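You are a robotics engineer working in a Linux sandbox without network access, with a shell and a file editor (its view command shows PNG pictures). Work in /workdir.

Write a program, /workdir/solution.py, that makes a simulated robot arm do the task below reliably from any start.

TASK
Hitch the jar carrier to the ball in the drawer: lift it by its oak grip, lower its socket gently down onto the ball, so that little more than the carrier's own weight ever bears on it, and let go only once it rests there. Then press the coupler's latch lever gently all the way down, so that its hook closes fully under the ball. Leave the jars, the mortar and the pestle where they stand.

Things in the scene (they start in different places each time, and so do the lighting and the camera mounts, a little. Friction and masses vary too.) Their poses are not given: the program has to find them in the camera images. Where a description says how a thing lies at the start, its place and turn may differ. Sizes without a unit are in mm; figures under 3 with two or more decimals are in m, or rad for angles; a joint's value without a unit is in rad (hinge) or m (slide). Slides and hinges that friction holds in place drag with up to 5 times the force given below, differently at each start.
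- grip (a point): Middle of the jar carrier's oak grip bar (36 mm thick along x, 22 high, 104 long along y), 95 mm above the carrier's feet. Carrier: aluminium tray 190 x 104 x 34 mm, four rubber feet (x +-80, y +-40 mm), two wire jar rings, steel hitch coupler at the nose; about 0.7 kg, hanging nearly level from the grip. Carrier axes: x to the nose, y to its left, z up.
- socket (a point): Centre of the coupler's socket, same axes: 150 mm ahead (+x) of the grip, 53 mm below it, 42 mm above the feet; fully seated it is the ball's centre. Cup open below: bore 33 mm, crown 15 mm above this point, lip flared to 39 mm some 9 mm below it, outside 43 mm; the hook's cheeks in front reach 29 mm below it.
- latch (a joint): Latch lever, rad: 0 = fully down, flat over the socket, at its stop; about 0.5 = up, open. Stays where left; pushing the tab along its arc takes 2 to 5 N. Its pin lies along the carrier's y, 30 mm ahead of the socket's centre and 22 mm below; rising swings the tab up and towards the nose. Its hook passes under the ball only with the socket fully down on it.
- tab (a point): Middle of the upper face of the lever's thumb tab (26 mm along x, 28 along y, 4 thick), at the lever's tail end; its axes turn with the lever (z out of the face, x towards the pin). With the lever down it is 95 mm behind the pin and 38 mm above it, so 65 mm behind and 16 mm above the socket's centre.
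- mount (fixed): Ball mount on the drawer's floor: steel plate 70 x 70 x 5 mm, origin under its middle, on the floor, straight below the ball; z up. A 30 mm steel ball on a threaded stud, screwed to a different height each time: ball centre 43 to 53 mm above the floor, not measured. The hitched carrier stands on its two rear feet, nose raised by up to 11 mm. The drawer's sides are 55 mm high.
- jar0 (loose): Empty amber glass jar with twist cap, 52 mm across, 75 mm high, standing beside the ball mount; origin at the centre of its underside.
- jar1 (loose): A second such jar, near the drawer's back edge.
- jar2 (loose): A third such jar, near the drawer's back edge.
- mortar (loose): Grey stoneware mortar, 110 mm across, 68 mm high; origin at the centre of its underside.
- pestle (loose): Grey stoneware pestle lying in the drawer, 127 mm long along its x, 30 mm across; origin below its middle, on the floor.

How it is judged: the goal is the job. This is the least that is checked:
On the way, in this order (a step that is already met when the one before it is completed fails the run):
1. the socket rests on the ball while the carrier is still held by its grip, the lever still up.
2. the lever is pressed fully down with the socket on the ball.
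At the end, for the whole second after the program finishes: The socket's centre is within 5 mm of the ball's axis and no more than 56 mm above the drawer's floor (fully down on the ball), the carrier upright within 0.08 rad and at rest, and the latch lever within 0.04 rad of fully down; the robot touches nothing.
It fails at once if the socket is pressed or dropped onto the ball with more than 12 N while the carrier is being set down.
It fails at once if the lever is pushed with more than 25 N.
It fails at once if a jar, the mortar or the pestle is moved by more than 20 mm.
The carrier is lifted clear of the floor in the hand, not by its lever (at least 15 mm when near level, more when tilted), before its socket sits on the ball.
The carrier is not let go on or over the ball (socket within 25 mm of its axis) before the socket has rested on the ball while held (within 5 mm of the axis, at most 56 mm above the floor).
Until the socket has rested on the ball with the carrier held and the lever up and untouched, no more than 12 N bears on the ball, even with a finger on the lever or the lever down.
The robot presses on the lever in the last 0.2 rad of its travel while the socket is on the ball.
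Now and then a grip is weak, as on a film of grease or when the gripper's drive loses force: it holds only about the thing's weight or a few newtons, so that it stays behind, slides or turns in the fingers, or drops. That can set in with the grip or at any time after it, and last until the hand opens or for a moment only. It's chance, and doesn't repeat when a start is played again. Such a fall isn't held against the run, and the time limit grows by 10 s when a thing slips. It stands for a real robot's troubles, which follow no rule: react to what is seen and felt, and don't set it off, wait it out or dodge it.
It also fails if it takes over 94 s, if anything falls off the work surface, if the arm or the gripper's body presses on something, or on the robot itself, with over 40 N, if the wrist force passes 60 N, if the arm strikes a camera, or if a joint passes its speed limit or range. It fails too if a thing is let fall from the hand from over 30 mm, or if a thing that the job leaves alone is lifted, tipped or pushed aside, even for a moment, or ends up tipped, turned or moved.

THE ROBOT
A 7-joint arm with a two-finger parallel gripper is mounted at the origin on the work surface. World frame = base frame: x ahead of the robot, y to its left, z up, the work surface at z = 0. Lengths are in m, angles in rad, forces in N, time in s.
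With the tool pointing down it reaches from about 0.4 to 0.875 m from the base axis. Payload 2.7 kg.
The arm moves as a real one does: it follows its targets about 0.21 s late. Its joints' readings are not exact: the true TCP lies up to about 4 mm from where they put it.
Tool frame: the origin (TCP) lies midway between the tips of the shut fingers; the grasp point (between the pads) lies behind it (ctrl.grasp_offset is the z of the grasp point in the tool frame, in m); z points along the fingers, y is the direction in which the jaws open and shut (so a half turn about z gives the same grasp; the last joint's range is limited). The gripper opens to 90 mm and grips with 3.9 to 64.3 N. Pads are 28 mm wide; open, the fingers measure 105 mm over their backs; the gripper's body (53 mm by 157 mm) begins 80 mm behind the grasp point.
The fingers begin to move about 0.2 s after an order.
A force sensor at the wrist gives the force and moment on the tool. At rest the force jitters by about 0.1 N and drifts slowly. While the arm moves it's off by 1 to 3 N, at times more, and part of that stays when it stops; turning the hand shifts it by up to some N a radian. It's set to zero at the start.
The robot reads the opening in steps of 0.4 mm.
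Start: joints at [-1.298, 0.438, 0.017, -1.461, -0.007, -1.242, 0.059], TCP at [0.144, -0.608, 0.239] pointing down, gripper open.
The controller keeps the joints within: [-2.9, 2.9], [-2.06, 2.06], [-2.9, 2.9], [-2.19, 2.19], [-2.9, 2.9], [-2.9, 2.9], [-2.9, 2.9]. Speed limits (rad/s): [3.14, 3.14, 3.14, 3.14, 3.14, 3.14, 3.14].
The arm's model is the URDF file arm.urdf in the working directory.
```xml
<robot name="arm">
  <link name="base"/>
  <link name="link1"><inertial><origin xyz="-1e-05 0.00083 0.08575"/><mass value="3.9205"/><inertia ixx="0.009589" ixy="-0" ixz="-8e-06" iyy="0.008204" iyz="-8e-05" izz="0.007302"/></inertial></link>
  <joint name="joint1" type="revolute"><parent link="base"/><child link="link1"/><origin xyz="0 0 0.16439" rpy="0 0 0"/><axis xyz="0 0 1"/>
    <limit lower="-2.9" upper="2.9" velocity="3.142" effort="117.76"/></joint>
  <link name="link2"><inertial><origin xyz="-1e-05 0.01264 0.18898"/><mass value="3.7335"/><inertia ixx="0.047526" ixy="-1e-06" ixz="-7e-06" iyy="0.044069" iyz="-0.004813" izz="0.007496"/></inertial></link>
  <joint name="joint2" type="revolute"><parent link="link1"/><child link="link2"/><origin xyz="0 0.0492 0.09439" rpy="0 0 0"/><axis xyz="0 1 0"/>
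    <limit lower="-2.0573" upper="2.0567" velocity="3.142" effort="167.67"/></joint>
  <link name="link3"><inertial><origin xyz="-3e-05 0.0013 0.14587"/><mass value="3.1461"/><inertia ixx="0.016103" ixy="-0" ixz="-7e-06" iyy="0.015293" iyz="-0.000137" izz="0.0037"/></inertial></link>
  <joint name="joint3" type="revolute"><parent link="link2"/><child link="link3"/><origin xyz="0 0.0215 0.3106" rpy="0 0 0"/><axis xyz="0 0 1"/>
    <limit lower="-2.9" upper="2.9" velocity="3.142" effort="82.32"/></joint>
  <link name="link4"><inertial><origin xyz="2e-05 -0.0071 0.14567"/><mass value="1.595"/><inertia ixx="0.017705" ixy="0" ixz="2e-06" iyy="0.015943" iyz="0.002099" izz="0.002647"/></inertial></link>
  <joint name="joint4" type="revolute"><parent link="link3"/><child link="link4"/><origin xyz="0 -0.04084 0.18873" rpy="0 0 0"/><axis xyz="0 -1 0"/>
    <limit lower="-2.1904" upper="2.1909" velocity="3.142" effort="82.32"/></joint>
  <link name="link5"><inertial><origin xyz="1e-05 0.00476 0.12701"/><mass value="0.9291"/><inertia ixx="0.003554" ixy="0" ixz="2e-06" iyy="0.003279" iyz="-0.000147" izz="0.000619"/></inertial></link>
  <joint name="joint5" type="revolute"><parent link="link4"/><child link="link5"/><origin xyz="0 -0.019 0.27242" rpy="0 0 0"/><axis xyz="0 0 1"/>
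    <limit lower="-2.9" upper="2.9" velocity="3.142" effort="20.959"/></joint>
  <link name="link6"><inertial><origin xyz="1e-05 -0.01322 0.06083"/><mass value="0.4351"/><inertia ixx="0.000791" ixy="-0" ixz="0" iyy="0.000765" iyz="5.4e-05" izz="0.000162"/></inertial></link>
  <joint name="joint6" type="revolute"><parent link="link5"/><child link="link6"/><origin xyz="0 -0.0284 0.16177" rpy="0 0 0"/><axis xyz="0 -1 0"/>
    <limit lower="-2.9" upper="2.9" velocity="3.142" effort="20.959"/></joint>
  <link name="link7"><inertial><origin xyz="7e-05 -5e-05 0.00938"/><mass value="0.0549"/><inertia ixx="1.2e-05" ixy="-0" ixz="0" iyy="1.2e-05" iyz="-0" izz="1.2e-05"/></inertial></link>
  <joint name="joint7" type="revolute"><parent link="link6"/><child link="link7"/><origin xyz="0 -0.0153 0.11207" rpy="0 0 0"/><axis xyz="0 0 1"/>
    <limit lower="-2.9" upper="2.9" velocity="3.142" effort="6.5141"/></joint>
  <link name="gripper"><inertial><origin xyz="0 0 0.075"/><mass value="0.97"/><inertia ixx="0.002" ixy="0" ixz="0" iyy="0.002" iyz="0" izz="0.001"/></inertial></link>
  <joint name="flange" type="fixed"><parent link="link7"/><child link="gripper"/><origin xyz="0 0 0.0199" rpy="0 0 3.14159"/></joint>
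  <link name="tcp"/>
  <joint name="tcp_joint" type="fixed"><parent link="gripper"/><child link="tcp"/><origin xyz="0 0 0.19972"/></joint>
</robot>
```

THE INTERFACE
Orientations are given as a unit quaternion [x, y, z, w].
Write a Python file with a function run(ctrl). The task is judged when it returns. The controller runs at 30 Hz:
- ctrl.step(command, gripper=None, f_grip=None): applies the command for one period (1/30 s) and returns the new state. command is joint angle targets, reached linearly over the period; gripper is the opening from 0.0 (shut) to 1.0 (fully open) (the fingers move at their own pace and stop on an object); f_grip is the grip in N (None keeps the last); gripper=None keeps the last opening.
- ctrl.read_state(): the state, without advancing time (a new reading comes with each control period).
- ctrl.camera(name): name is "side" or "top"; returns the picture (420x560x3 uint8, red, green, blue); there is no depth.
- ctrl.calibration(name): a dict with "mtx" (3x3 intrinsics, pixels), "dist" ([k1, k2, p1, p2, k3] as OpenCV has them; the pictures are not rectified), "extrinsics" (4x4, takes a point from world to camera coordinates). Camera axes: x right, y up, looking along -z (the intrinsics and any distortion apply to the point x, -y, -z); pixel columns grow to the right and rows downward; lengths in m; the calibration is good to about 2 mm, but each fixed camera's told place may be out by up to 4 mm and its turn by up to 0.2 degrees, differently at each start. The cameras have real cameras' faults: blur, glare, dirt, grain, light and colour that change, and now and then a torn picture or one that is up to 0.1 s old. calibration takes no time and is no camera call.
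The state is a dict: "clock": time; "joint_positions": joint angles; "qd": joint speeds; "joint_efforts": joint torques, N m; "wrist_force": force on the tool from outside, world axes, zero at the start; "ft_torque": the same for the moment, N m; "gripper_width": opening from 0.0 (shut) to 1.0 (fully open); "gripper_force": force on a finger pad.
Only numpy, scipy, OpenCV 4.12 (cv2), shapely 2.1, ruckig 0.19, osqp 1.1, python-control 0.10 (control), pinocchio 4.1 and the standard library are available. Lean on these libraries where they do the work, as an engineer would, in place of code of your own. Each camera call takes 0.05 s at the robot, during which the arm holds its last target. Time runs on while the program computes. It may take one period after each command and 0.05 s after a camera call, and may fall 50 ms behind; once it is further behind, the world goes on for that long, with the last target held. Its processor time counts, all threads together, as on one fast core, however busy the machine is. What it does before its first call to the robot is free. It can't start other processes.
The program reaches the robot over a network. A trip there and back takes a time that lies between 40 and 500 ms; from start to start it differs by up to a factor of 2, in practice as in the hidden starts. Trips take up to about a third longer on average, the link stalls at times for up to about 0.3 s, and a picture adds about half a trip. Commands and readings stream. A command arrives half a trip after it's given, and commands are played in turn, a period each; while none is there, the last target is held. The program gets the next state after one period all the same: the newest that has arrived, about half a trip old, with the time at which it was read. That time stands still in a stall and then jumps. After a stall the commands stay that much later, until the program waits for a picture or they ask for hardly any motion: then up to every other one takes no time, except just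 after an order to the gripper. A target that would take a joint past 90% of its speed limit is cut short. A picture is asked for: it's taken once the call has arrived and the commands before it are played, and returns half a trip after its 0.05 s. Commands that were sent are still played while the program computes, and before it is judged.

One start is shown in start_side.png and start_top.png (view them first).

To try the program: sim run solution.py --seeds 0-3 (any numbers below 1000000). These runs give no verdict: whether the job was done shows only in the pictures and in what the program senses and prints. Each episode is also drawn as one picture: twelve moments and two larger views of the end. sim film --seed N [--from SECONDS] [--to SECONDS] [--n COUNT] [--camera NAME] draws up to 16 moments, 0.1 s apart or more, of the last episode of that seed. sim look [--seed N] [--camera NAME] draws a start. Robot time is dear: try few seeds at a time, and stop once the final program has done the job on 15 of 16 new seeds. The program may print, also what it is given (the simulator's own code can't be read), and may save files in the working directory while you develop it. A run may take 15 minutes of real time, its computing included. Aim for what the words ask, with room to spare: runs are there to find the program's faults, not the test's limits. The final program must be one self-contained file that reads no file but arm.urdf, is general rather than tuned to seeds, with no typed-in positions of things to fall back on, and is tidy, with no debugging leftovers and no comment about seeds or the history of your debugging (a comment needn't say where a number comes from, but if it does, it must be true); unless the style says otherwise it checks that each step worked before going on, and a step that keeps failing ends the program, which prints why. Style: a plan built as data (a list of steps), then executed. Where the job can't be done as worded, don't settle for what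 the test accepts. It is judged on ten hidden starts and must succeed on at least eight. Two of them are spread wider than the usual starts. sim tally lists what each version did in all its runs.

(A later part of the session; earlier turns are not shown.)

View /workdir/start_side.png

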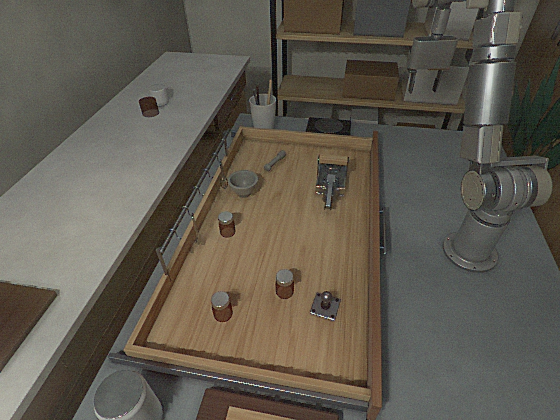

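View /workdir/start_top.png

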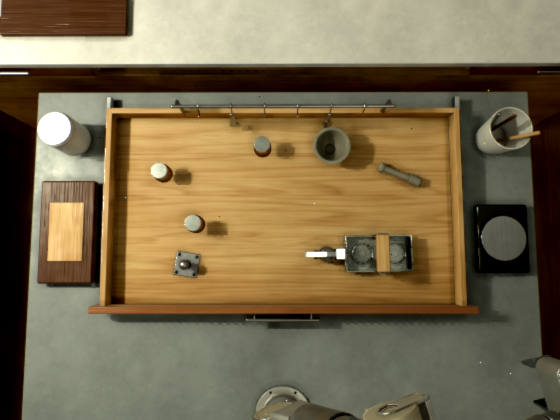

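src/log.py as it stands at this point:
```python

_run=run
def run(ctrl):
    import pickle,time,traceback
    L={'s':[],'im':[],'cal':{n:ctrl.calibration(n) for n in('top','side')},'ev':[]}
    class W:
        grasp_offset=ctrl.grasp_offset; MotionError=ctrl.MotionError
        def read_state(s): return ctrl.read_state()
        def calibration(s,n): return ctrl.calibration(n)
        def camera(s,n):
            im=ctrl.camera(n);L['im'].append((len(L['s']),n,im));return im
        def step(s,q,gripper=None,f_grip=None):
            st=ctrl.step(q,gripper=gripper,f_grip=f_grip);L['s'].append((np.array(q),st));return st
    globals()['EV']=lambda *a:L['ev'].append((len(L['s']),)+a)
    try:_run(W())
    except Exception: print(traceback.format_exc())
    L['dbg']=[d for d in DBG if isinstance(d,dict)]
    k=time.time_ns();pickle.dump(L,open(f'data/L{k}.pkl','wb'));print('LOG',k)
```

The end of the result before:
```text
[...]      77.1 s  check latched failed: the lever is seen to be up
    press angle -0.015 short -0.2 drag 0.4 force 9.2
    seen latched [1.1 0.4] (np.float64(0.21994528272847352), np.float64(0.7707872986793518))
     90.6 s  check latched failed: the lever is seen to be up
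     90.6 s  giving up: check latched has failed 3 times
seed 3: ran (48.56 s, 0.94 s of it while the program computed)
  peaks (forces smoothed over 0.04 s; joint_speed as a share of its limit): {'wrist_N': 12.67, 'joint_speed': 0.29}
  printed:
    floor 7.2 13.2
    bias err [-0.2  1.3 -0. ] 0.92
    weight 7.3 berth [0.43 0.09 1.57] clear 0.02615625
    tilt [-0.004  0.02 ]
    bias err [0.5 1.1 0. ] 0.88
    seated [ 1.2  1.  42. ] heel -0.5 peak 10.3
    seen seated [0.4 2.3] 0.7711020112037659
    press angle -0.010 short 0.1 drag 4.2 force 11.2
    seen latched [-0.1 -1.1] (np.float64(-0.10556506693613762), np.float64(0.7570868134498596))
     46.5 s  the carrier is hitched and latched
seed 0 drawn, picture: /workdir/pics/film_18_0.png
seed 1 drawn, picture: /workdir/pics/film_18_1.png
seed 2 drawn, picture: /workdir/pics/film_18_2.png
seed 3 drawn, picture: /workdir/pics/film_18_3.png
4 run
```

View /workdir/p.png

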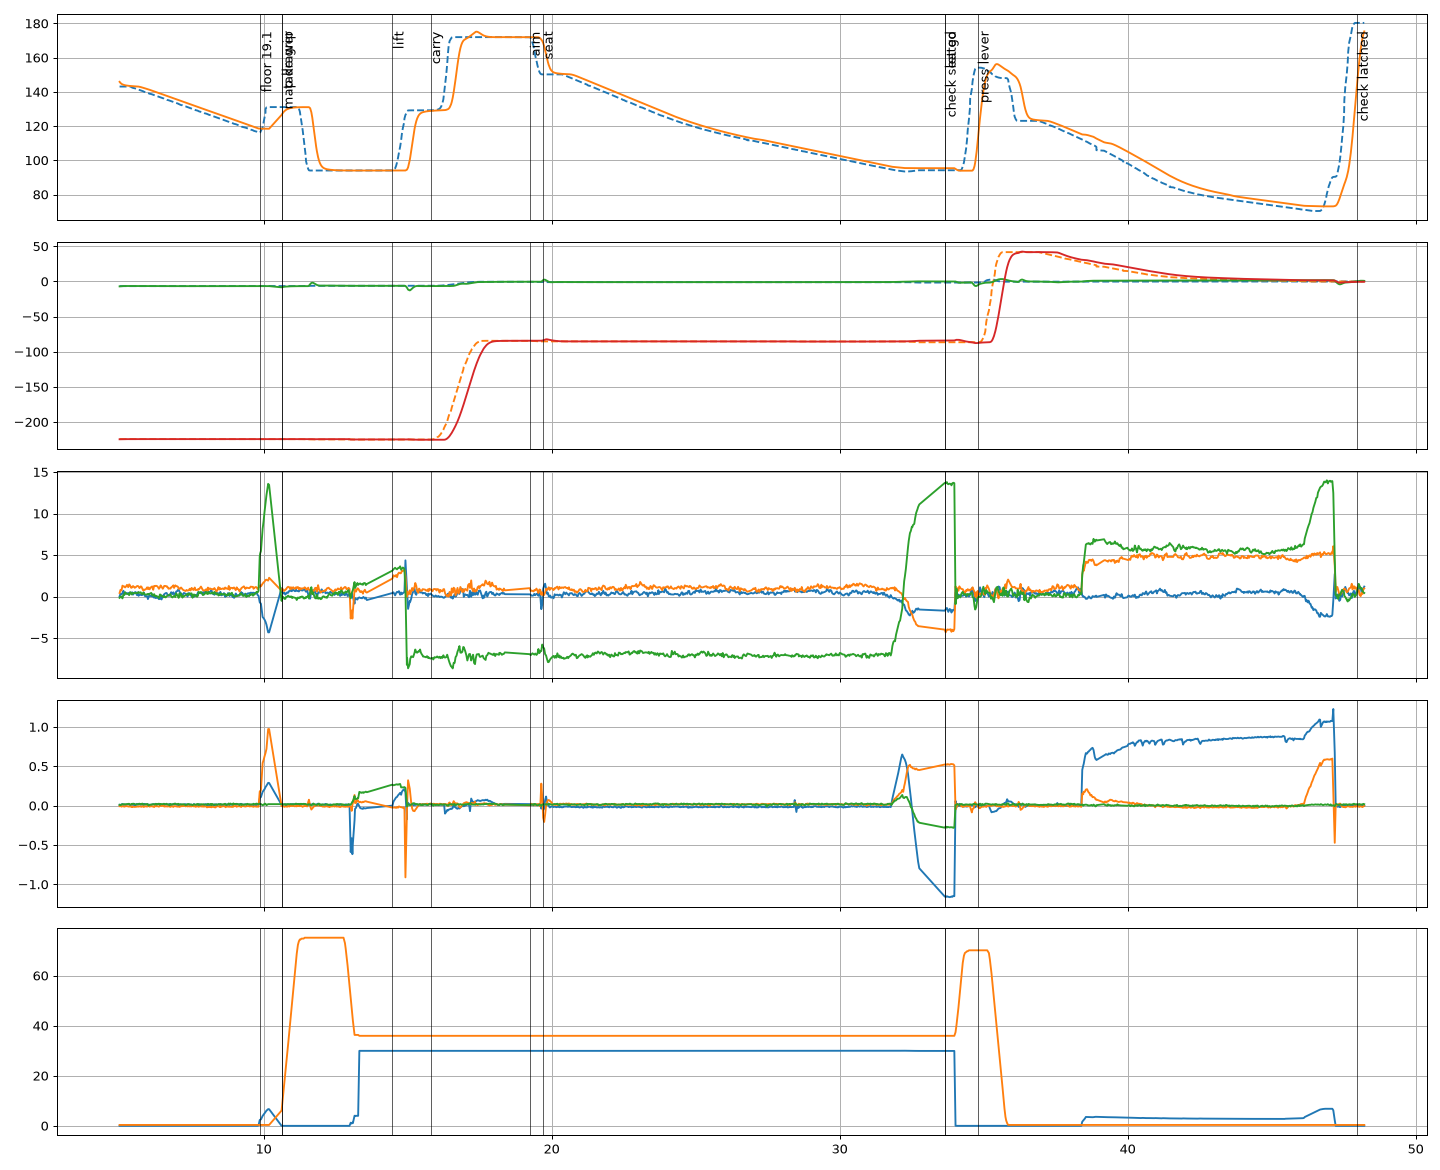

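```bash
cd /workdir; cat > ps.py <<'E'
import pickle,sys,numpy as np,pinocchio as pin,matplotlib;matplotlib.use('Agg');import matplotlib.pyplot as P
n=len(sys.argv)-1;f,A=P.subplots(3,n,figsize=(19,11),squeeze=False)
m=pin.buildModelFromUrdf('arm.urdf');d=m.createData()
def fk(q,p):pin.framesForwardKinematics(m,d,q);return d.oMf[m.getFrameId('tcp')].act(np.array(p))*1e3
for j,s in enumerate(sys.argv[1:]):
    L=pickle.load(open(f'data/r{s}.pkl','rb'));D=L['dbg'];g=lambda k:np.array([x[k] for x in D]);t=g('t')
    e=np.flatnonzero(np.diff(t)>5);D=D[:e[0]] if len(e) else D
    i=max(np.argmax(np.abs(g('ball'))+np.abs(g('heel'))+g('side')>2.5)-25,0);D=D[i:i+330];t=g('t')
    for k in('ball','heel','side'):A[0,j].plot(t,g(k),label=k)
    A[0,j].legend();A[0,j].set_title(s)
    S=[x for x in L['s'] if t[0]<=x[1]['clock']<=t[-1]+1.3];T=[x[1]['clock'] for x in S]
    for p,c in(([0,-.15,.0395],'b'),([0,.08,.0395],'r')):
        A[1,j].plot(T,[fk(q,p)[2] for q,_ in S],c+'--',T,[fk(x['joint_positions'],p)[2] for _,x in S],c)
    A[2,j].plot(T,[x['wrist_force'] for _,x in S]);A[2,j].set_prop_cycle(None);A[2,j].plot(T,[x['ft_torque']*5 for _,x in S],':')
for a in A.ravel():a.grid()
P.tight_layout();P.savefig('p.png',dpi=85)
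E
python ps.py 0 1 2 3
```

View /workdir/p.png

View /workdir/pics/film_18_2.png

```text
Traceback (most recent call last):
  File "/workdir/ps.py", line 8, in <module>
    i=max(np.argmax(np.abs(g('ball'))+np.abs(g('heel'))+g('side')>2.5)-25,0);D=D[i:i+330];t=g('t')
          ~~~~~~~~~^^^^^^^^^^^^^^^^^^^^^^^^^^^^^^^^^^^^^^^^^^^^^^^^^^^
ValueError: attempt to get argmax of an empty sequence
```

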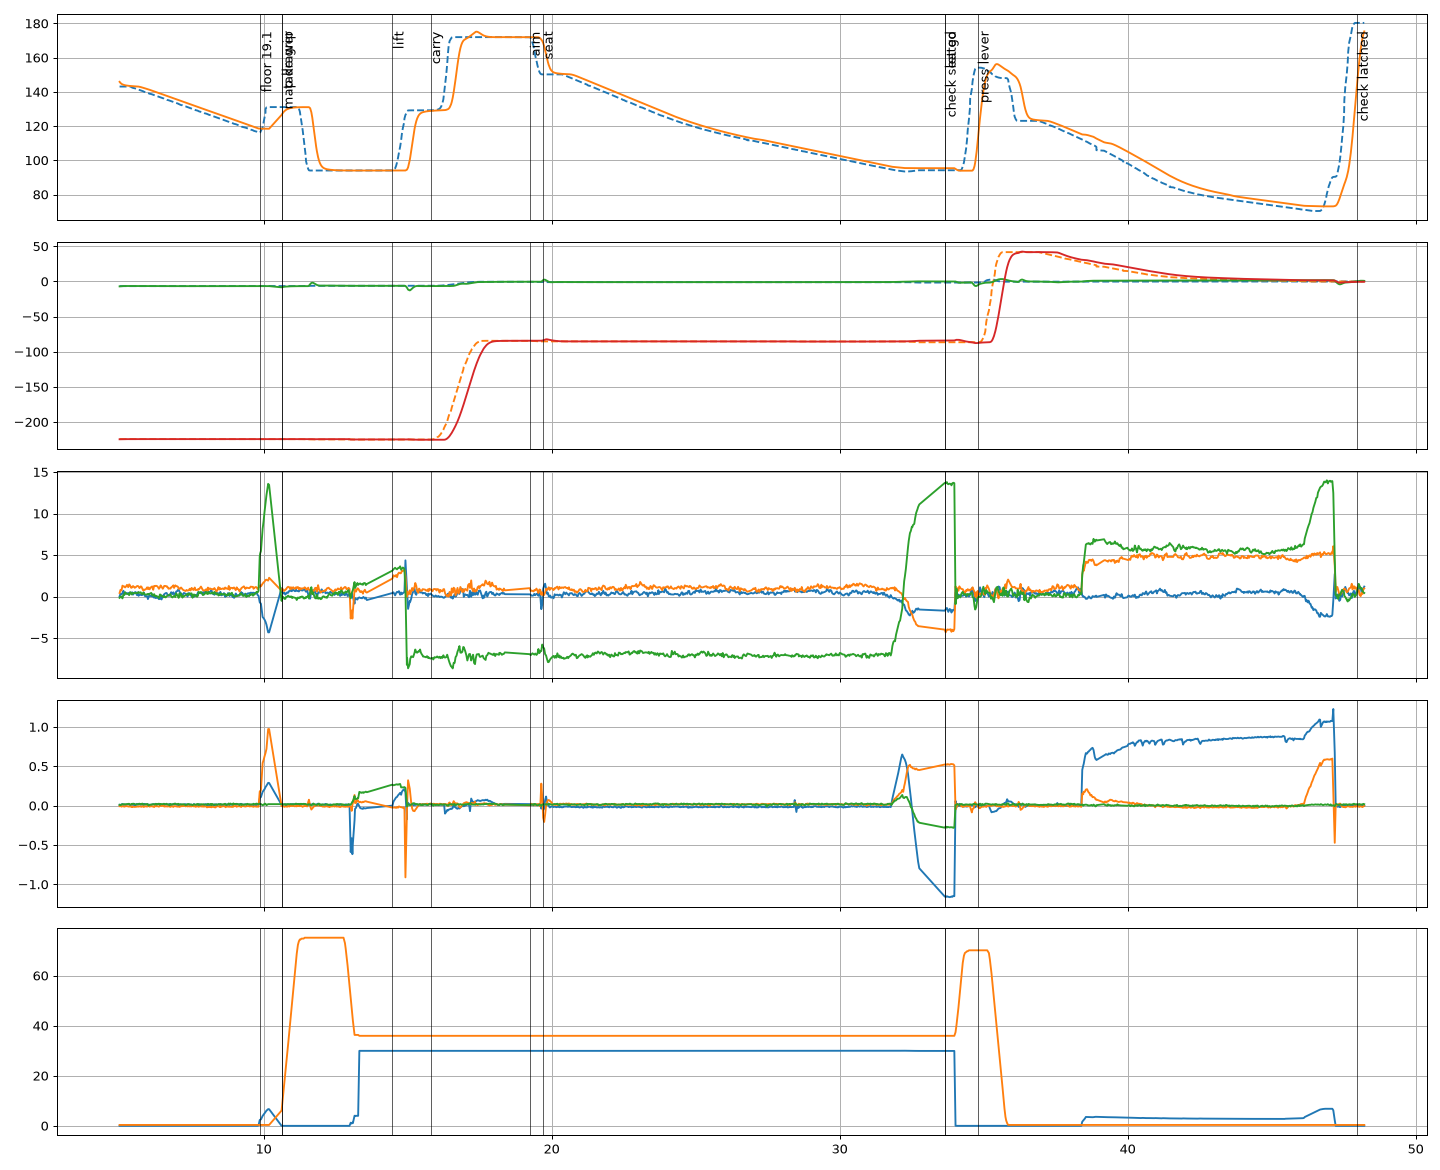

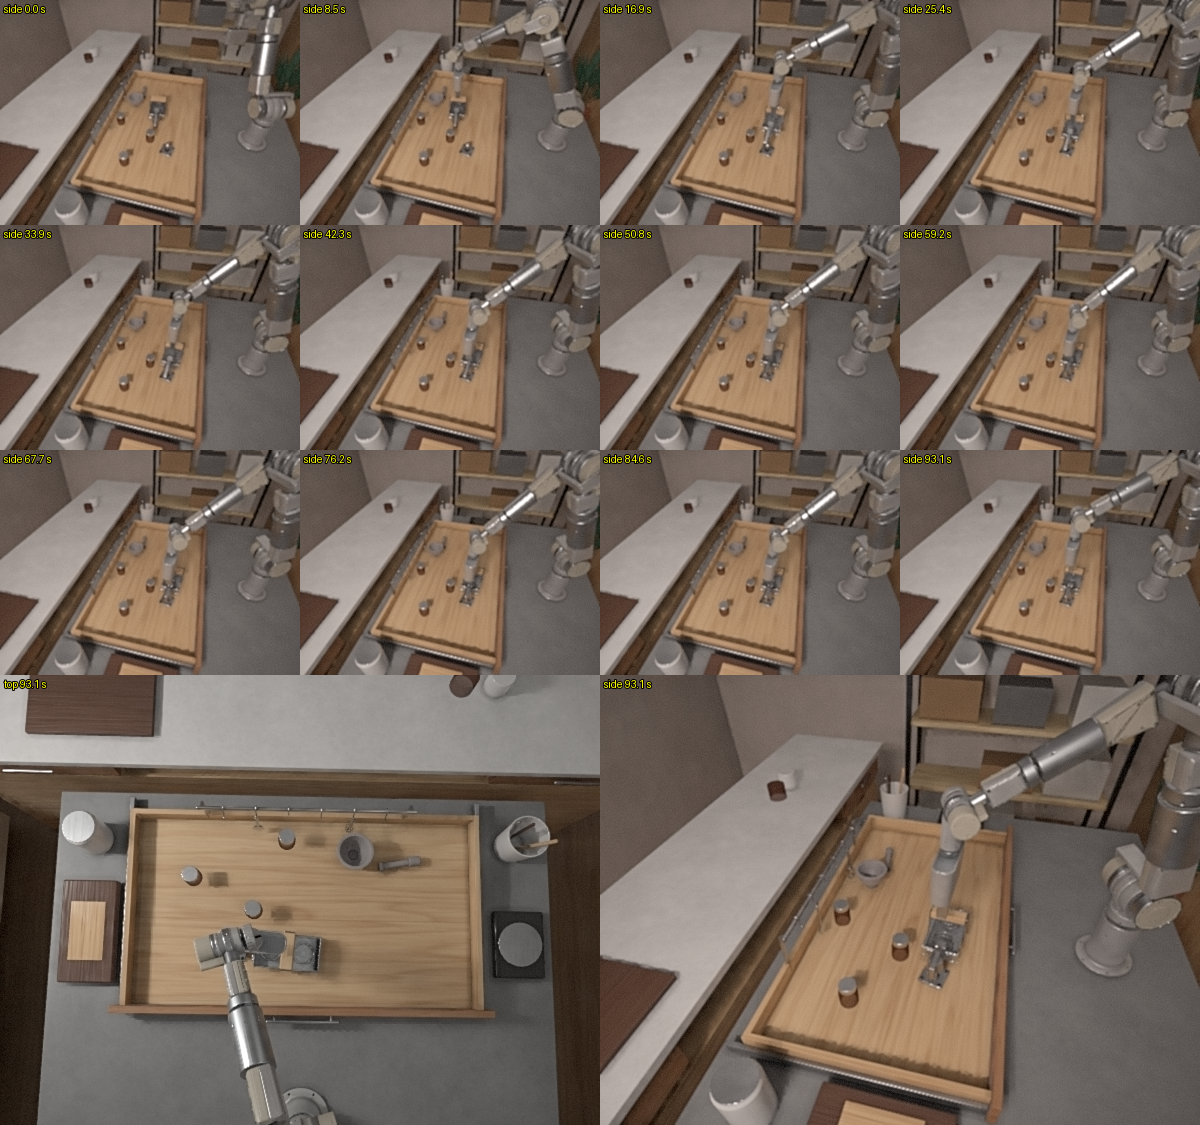

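```bash
cd /workdir; sed -i 's/except Exception: print/except BaseException: print/' src/log.py; python ps.py 1 2 3
```

View /workdir/p.png

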